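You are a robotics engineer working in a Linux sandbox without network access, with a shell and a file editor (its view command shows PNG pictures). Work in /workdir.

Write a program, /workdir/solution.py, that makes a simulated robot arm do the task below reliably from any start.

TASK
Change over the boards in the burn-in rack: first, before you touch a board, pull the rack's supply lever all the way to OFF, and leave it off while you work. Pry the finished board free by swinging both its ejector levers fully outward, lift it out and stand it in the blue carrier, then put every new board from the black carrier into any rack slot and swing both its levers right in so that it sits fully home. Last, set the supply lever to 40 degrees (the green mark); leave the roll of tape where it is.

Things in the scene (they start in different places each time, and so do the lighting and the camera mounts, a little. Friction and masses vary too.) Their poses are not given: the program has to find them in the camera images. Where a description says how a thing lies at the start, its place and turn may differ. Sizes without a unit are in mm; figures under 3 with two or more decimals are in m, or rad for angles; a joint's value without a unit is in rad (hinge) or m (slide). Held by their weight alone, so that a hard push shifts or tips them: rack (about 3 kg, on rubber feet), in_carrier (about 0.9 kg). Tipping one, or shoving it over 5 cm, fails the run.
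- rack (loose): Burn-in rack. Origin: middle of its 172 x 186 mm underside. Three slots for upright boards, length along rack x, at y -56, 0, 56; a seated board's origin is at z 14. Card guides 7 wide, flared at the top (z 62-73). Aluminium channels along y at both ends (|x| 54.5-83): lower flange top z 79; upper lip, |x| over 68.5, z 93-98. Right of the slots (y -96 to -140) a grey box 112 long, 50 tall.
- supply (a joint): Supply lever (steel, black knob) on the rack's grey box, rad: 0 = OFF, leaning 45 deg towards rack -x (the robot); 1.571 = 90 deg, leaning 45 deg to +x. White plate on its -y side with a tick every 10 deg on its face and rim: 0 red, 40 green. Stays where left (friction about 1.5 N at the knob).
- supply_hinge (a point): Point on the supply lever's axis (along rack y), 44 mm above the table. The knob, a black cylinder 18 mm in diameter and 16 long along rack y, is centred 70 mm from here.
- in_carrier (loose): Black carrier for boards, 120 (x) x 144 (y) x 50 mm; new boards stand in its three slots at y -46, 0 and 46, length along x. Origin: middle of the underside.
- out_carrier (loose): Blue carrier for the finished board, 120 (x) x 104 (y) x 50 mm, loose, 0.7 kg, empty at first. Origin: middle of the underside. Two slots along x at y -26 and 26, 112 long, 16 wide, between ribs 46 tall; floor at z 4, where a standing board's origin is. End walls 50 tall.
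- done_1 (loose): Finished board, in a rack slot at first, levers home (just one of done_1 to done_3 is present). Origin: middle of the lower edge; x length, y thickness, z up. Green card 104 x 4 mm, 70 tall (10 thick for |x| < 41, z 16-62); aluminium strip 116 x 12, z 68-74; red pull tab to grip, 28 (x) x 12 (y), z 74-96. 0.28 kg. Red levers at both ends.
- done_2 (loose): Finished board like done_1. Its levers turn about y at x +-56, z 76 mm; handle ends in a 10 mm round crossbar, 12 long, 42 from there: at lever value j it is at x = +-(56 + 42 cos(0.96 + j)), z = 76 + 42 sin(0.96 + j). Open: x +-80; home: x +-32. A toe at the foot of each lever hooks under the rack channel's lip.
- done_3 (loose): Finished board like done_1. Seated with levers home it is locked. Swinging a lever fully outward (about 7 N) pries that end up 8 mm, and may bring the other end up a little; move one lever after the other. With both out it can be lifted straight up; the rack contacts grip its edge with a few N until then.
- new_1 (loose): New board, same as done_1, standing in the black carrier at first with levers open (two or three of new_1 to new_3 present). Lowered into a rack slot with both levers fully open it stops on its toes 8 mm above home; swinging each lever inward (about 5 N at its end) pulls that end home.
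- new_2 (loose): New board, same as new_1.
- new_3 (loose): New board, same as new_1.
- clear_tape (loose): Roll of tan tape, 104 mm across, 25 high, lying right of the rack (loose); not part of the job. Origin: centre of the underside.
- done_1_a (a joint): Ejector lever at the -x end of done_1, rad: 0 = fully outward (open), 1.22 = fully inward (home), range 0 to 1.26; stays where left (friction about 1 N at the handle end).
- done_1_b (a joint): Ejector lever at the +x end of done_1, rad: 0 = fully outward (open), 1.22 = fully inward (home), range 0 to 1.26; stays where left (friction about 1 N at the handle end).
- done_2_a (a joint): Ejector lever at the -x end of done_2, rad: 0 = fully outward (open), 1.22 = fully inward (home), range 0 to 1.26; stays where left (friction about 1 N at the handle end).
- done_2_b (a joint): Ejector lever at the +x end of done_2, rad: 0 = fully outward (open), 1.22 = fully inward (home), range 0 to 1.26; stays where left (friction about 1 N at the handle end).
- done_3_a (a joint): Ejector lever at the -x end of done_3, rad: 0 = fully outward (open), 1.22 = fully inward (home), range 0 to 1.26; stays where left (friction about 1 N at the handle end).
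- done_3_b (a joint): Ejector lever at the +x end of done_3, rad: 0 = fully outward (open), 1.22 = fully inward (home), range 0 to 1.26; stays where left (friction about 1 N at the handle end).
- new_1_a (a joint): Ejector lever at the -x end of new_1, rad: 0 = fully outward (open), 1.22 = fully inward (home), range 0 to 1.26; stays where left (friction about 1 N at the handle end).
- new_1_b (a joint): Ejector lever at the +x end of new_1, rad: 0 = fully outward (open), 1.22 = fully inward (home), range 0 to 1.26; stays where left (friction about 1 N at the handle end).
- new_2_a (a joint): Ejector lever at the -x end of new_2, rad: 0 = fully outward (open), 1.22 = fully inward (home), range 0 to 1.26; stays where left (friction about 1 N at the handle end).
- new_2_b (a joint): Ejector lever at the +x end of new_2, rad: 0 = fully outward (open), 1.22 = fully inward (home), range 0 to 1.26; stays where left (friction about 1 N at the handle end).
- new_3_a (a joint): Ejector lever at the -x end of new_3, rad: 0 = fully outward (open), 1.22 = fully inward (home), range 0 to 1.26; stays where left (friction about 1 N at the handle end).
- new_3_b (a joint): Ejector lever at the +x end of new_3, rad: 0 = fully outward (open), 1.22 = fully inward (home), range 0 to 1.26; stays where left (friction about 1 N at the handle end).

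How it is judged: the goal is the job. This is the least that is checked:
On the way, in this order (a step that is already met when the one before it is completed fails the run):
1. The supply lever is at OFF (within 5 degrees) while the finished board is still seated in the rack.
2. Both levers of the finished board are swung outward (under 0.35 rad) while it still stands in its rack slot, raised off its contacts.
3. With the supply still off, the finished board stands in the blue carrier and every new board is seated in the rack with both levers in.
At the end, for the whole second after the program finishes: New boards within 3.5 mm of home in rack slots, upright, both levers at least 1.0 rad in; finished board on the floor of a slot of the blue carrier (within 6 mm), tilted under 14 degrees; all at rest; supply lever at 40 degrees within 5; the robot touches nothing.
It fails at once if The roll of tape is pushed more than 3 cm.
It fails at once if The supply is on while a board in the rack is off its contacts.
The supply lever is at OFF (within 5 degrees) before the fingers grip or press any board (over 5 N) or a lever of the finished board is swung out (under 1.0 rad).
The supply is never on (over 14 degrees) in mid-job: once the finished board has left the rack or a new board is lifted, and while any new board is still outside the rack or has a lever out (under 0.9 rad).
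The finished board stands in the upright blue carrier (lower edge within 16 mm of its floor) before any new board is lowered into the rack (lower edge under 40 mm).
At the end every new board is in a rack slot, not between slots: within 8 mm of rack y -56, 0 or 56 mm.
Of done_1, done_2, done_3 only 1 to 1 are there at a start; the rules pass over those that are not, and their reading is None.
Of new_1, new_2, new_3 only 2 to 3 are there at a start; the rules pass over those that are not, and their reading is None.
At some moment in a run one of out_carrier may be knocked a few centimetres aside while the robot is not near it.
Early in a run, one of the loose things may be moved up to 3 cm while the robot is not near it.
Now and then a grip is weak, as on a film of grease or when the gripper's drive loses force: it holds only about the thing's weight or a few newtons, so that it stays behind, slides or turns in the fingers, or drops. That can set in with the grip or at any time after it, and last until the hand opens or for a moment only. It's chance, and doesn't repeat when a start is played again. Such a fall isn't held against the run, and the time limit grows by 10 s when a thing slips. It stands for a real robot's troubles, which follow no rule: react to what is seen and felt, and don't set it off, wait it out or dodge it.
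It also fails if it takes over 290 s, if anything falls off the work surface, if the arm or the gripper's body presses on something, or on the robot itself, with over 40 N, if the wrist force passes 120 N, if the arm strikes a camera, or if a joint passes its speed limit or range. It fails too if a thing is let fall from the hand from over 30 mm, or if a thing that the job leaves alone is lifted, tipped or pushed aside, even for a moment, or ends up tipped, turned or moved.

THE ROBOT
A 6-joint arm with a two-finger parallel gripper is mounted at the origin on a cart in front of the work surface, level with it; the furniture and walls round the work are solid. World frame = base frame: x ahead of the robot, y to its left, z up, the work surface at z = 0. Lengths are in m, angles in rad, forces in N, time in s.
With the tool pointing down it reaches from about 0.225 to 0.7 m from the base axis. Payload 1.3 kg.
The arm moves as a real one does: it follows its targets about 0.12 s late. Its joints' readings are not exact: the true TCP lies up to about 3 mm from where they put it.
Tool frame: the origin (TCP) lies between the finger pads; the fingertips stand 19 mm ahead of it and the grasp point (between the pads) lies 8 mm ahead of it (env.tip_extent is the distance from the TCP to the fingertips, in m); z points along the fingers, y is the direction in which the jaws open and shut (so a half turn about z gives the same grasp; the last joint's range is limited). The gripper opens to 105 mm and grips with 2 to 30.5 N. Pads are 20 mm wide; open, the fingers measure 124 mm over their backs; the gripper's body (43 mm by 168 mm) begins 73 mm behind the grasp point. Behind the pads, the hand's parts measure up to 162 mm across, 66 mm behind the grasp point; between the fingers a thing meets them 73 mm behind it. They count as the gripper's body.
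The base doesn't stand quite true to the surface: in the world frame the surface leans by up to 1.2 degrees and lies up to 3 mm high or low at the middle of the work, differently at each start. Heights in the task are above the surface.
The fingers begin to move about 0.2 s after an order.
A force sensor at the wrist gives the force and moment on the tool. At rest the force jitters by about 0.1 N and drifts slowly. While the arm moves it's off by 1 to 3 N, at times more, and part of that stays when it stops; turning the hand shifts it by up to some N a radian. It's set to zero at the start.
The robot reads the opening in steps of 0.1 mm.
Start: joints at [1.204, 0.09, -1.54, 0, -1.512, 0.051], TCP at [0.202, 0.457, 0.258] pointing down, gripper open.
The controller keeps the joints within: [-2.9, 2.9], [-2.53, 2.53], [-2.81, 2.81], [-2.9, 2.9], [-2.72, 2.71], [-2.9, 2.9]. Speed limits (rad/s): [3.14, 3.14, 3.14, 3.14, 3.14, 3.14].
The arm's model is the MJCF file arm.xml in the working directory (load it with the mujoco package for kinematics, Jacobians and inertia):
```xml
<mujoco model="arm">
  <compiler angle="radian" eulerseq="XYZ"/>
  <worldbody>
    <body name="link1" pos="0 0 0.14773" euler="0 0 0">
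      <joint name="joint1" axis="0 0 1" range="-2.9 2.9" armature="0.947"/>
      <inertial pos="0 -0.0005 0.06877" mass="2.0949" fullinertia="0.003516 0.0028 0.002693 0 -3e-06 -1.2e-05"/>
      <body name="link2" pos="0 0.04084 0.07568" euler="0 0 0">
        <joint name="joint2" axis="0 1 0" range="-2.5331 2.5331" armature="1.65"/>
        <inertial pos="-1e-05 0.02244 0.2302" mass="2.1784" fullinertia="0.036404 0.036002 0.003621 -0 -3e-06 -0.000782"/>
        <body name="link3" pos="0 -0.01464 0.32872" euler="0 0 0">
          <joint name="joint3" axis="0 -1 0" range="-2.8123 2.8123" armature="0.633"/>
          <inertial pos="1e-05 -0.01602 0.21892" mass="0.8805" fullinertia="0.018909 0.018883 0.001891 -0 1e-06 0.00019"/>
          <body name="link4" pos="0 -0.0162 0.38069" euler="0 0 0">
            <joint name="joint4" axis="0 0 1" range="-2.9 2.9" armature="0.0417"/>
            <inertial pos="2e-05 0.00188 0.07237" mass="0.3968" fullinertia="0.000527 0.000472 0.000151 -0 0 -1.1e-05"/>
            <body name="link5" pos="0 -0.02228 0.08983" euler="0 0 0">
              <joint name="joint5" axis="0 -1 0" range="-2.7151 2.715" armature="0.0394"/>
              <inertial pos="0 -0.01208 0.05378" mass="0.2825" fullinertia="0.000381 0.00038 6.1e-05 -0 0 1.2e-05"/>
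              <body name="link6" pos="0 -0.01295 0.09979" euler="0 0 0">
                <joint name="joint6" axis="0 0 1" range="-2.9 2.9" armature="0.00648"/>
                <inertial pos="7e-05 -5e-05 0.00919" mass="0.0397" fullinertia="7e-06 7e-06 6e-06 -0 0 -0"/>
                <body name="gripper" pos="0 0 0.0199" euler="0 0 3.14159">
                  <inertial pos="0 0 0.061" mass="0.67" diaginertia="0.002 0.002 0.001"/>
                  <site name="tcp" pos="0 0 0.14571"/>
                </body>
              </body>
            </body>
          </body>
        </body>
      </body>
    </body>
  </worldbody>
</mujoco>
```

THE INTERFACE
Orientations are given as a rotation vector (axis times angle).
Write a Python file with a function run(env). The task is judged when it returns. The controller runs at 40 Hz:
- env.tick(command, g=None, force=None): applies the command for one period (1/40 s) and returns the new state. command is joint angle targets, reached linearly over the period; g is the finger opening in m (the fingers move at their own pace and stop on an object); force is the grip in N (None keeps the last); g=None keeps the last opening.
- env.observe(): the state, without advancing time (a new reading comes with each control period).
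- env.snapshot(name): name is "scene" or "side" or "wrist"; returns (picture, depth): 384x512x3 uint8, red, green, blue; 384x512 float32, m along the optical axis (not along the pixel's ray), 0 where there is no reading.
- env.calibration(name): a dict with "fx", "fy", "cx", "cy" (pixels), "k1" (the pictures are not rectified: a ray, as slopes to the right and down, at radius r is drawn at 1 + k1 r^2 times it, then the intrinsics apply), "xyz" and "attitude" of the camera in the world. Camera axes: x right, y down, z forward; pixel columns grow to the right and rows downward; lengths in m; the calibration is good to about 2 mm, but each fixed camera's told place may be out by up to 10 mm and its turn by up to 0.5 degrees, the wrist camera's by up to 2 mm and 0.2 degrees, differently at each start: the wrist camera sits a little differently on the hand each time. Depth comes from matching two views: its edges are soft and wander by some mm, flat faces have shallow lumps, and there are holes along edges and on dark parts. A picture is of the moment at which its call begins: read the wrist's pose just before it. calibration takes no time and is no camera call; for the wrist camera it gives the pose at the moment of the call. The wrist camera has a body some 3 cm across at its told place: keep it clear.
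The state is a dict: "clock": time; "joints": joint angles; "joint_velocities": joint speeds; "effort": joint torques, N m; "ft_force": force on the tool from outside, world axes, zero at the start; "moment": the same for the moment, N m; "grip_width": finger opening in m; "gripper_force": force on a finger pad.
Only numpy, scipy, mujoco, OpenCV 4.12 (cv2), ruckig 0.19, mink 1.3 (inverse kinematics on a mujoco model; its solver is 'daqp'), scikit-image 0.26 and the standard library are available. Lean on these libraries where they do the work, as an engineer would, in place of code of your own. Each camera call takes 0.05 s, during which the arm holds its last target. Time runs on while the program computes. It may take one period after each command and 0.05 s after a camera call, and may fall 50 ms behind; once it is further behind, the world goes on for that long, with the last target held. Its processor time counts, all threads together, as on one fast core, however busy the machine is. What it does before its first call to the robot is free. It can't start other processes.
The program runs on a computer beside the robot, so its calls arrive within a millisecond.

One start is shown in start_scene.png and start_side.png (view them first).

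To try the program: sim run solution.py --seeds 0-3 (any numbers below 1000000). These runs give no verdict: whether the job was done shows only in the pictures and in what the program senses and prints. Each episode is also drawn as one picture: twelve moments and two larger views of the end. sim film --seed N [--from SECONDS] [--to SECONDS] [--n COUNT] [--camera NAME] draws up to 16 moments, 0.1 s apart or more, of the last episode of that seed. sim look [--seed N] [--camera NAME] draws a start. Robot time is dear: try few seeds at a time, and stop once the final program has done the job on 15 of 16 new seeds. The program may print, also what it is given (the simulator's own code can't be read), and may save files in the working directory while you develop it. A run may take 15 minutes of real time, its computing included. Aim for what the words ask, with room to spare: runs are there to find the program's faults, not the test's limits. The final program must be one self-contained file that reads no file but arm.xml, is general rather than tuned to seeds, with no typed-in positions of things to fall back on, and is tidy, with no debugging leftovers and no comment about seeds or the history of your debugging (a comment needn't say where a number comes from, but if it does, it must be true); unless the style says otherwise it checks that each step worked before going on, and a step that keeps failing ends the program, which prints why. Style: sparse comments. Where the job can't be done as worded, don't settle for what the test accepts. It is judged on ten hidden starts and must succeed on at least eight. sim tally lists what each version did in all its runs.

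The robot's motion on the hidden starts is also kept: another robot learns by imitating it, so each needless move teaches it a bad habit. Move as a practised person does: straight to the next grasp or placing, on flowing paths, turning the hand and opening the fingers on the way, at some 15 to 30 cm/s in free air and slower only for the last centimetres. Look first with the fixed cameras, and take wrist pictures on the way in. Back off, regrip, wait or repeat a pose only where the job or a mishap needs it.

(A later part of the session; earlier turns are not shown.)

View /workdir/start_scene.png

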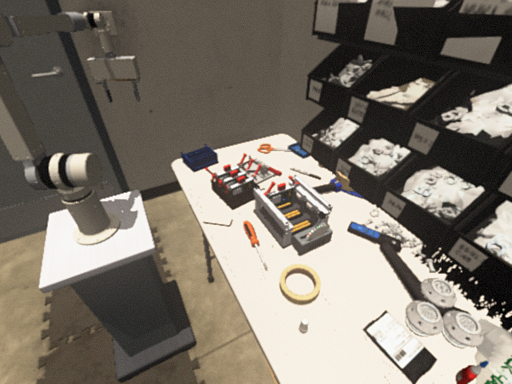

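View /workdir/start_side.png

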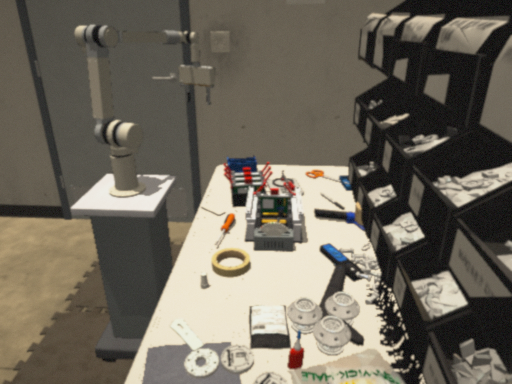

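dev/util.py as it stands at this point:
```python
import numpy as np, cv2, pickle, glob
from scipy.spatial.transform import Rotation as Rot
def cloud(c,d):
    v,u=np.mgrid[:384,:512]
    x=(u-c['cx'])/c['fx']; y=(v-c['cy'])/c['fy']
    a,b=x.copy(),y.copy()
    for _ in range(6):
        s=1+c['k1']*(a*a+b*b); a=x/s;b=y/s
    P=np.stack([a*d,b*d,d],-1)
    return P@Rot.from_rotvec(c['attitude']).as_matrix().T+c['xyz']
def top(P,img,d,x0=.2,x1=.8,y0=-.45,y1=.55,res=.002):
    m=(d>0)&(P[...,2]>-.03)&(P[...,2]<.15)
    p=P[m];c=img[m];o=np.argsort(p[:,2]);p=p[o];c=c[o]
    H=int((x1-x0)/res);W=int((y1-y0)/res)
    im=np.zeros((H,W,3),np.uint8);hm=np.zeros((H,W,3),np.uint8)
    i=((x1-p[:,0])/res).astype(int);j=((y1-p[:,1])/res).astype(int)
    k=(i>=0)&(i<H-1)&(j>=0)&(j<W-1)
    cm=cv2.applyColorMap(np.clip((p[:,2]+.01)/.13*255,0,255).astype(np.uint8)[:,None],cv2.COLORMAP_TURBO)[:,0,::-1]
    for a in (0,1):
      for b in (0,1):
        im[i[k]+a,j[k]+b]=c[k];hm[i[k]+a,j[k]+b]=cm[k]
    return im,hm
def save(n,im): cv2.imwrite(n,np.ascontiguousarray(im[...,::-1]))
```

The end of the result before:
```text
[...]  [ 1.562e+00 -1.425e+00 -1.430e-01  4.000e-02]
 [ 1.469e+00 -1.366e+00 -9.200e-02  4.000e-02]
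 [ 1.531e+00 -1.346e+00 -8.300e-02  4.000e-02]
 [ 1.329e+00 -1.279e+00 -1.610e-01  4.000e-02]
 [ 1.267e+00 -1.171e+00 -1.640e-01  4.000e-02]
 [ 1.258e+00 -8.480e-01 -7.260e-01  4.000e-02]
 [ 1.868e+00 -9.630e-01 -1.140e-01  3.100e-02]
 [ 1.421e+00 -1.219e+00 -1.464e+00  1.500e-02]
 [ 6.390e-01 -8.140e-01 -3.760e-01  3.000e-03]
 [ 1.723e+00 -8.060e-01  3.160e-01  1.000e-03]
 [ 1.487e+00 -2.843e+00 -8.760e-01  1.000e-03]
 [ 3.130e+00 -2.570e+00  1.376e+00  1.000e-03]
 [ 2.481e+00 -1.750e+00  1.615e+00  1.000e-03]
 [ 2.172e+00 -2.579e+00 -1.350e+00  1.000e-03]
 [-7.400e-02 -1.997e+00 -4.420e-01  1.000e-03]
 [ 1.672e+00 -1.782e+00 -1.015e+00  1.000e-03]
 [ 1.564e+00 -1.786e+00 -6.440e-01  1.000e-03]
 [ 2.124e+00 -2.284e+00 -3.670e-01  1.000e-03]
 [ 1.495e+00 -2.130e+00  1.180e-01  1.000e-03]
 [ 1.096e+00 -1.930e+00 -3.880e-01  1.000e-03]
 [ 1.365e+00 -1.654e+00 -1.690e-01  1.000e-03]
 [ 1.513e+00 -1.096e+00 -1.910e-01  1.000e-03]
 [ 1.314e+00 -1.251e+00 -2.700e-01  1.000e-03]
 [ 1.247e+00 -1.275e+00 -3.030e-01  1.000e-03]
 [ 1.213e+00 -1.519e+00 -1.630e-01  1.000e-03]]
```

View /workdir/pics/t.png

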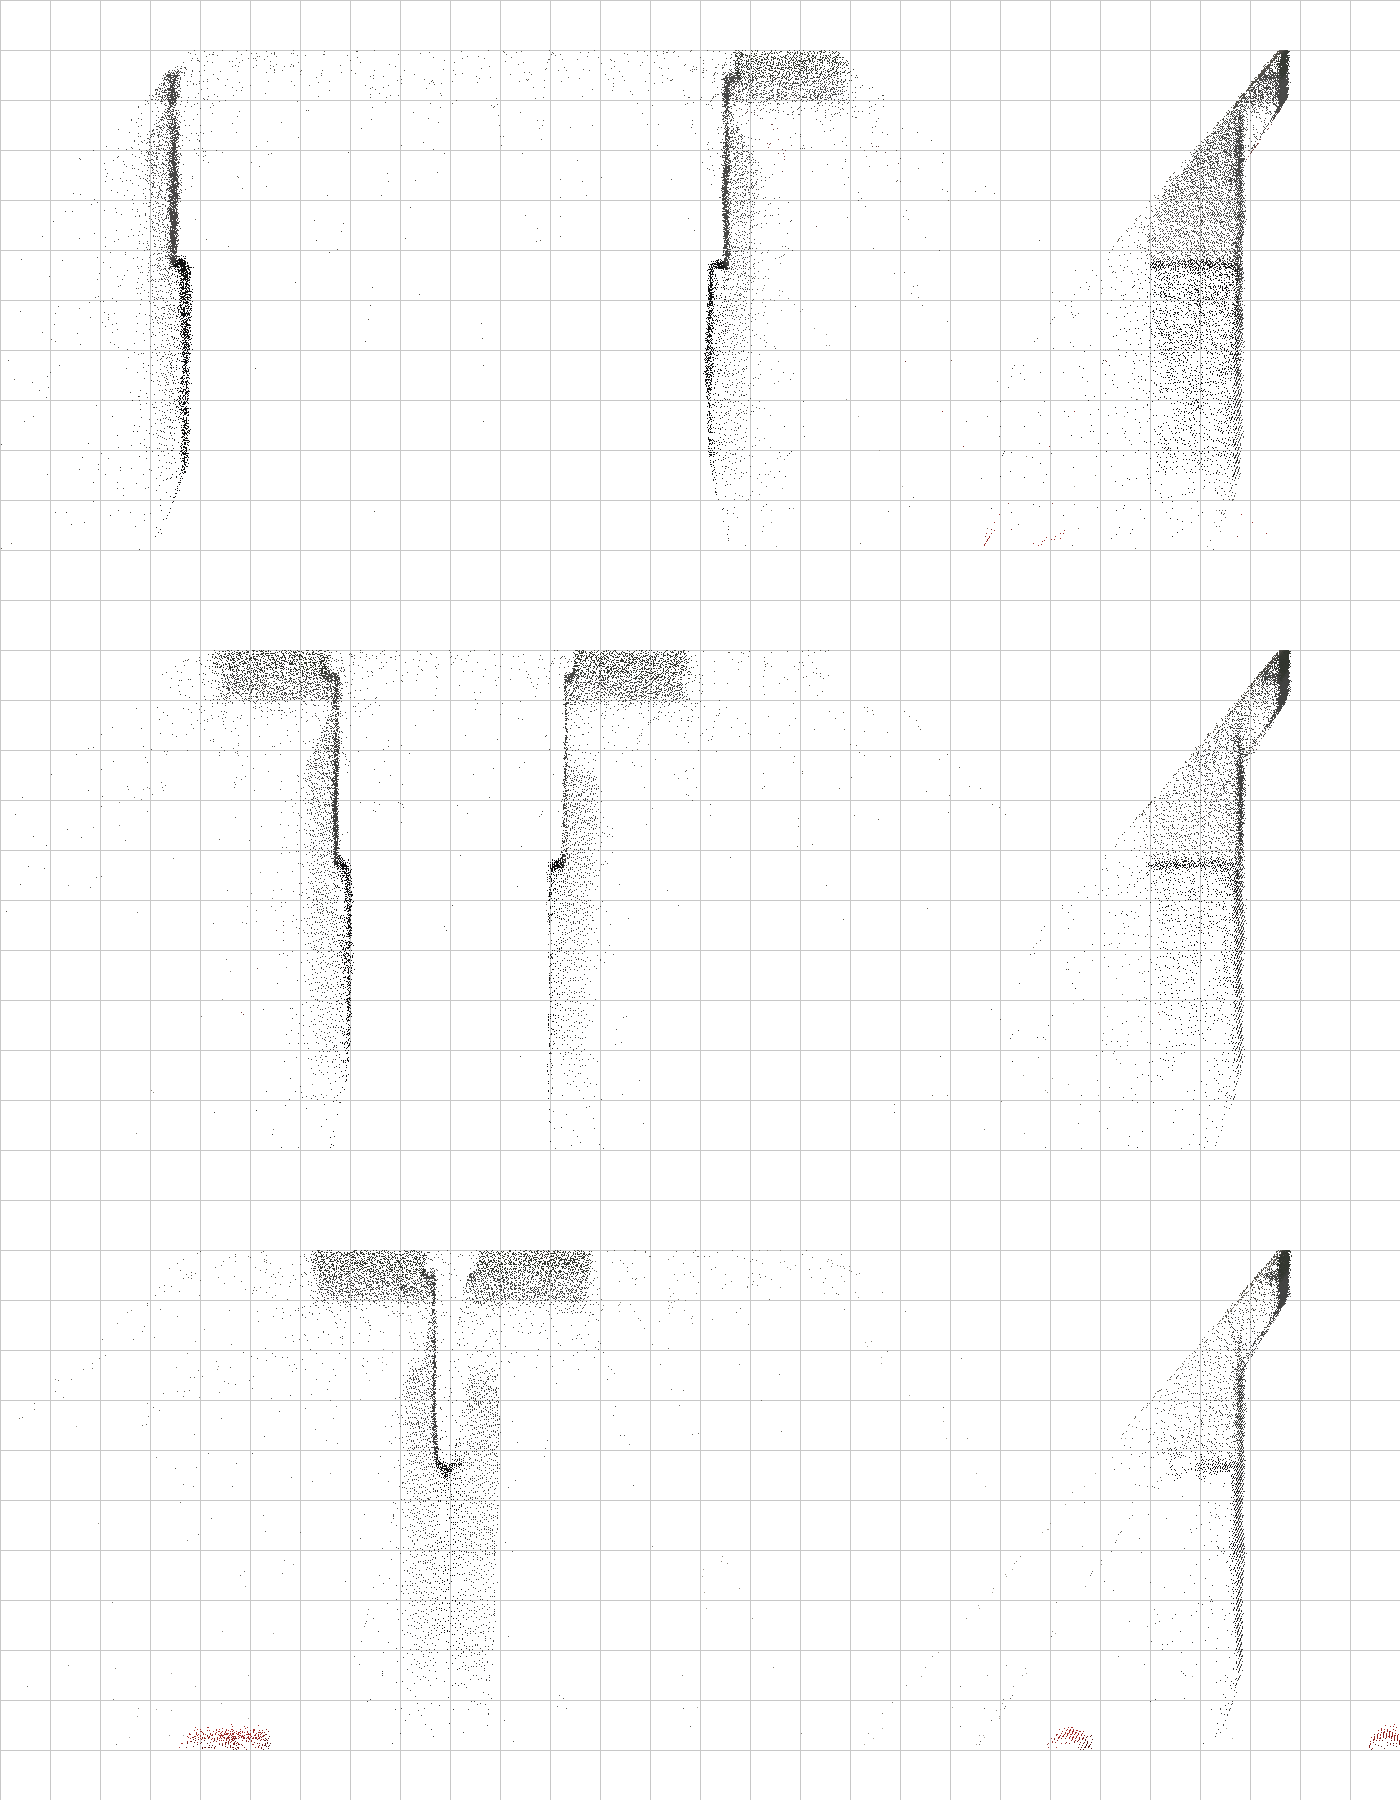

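```bash
cd /workdir; cat >> dev/util.py <<'E'
def proj(c,P):
    p=(P-c['xyz'])@Rot.from_rotvec(c['attitude']).as_matrix();a=p[...,:2]/p[...,2:]
    a=a*(1+c['k1']*(a*a).sum(-1,keepdims=True))
    return a*[c['fx'],c['fy']]+[c['cx'],c['cy']]
def ortho(c,img,o,R,z,xr=(-100,100),yr=(-160,110),s=4,grid=True):
    x=np.arange(xr[1],xr[0],-1/s);y=np.arange(yr[1],yr[0],-1/s);Y,X=np.meshgrid(y,x)
    uv=proj(c,np.stack([X,Y,X*0+z],-1)/1000@R.T+o).astype(np.float32)
    im=cv2.remap(img,uv[...,0],uv[...,1],cv2.INTER_CUBIC)
    if grid:
        for g in range(-200,200,20):
            if xr[0]<g<xr[1]: im[(xr[1]-g)*s,::4]=(0,255,255) if g else (255,0,255)
            if yr[0]<g<yr[1]: im[::4,(yr[1]-g)*s]=(0,255,255) if g else (255,0,255)
    return im
E
cat > dev/v4.py <<'E'
import sys; sys.path.insert(0,'dev')
from util import *
out,log=pickle.load(open('data/w0.pkl','rb'))
n,c,img,d,s=out[4]
P=cloud(c,d)
S=[]
for u,v in [(343,204),(700,237),(339,490),(655,515)]:
    u//=2;v//=2;g=img[v-5:v+6,u-5:u+6].mean(-1);w=np.clip(g.min()+40-g,0,None);vv,uu=np.mgrid[v-5:v+6,u-5:u+6]
    uc,vc=(w*uu).sum()/w.sum(),(w*vv).sum()/w.sum()
    r=cv2.getRectSubPix(cloud(c,np.ones_like(d)).astype(np.float32),(1,1),(uc,vc))[0,0]-c['xyz']
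    p=c['xyz']+r*np.median(d[v-1:v+2,u-1:u+2]);S.append(p);print(p)
S=np.array(S);o=S.mean(0);ey=S[0]-S[1]+S[2]-S[3];ex=S[0]+S[1]-S[2]-S[3];print(np.linalg.norm(ex)/4,np.linalg.norm(ey)/4)
ez=np.array([.001,-.0128,1]);ey-=ez*(ey@ez);ey/=np.linalg.norm(ey);R=np.c_[np.cross(ey,ez),ey,ez];o[2]=.00475-.0128*.1+.098;o=o-ez*.098
print(o)
ims=[]
for i,z in((4,98),(5,98),(5,20),(6,50)):
    n,c,img,d,s=out[i];ims.append(ortho(c,img,o,R,z))
save('pics/t.png',np.vstack([np.hstack(ims[:2]),np.hstack(ims[2:])]))
im=np.full((1300,1700,3),255,np.uint8)
for g in range(0,1700,50): im[:,g]=200
for g in range(0,1300,50): im[g]=200
for i in (5,6,7):
    n,c,img,d,s=out[i];Q=(cloud(c,d)-o)@R*1000;k=(d>0)&(Q[...,2]<135)&(abs(Q[...,0])<90)&(Q[...,1]>-150)&(Q[...,1]<100)
    for (x,y,z),cc in zip(Q[k],img[k]):
        cc=cc*.8
        if y<-100: im[int(700-z*5)%1300,int(450+x*5)]=cc
        if abs(x)<50 and y<-90: im[int(700-z*5)%1300,int(1000-(y+90)*5)]=cc
        if abs(y-56)<7 and z>65: im[int(1600-z*5)%1300,int(450+x*5)]=cc
        if 47<abs(x)<53 and y<20 and y>-80 and z>40 and z<95: im[int(1400-z*5)%1300,int(1200-y*5)]=cc
save('pics/t2.png',im)
E
python dev/v4.py
```

View /workdir/pics/t.png

View /workdir/pics/t2.png

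```text
[ 0.58236938 -0.22993091  0.10470622]
[ 0.56701462 -0.40265214  0.10243482]
[ 0.43305074 -0.21635435  0.10427796]
[ 0.4178555  -0.38926243  0.10255124]
0.07492339799328684 0.08674996593930553
[ 0.49997456 -0.30829556  0.00347   ]
```

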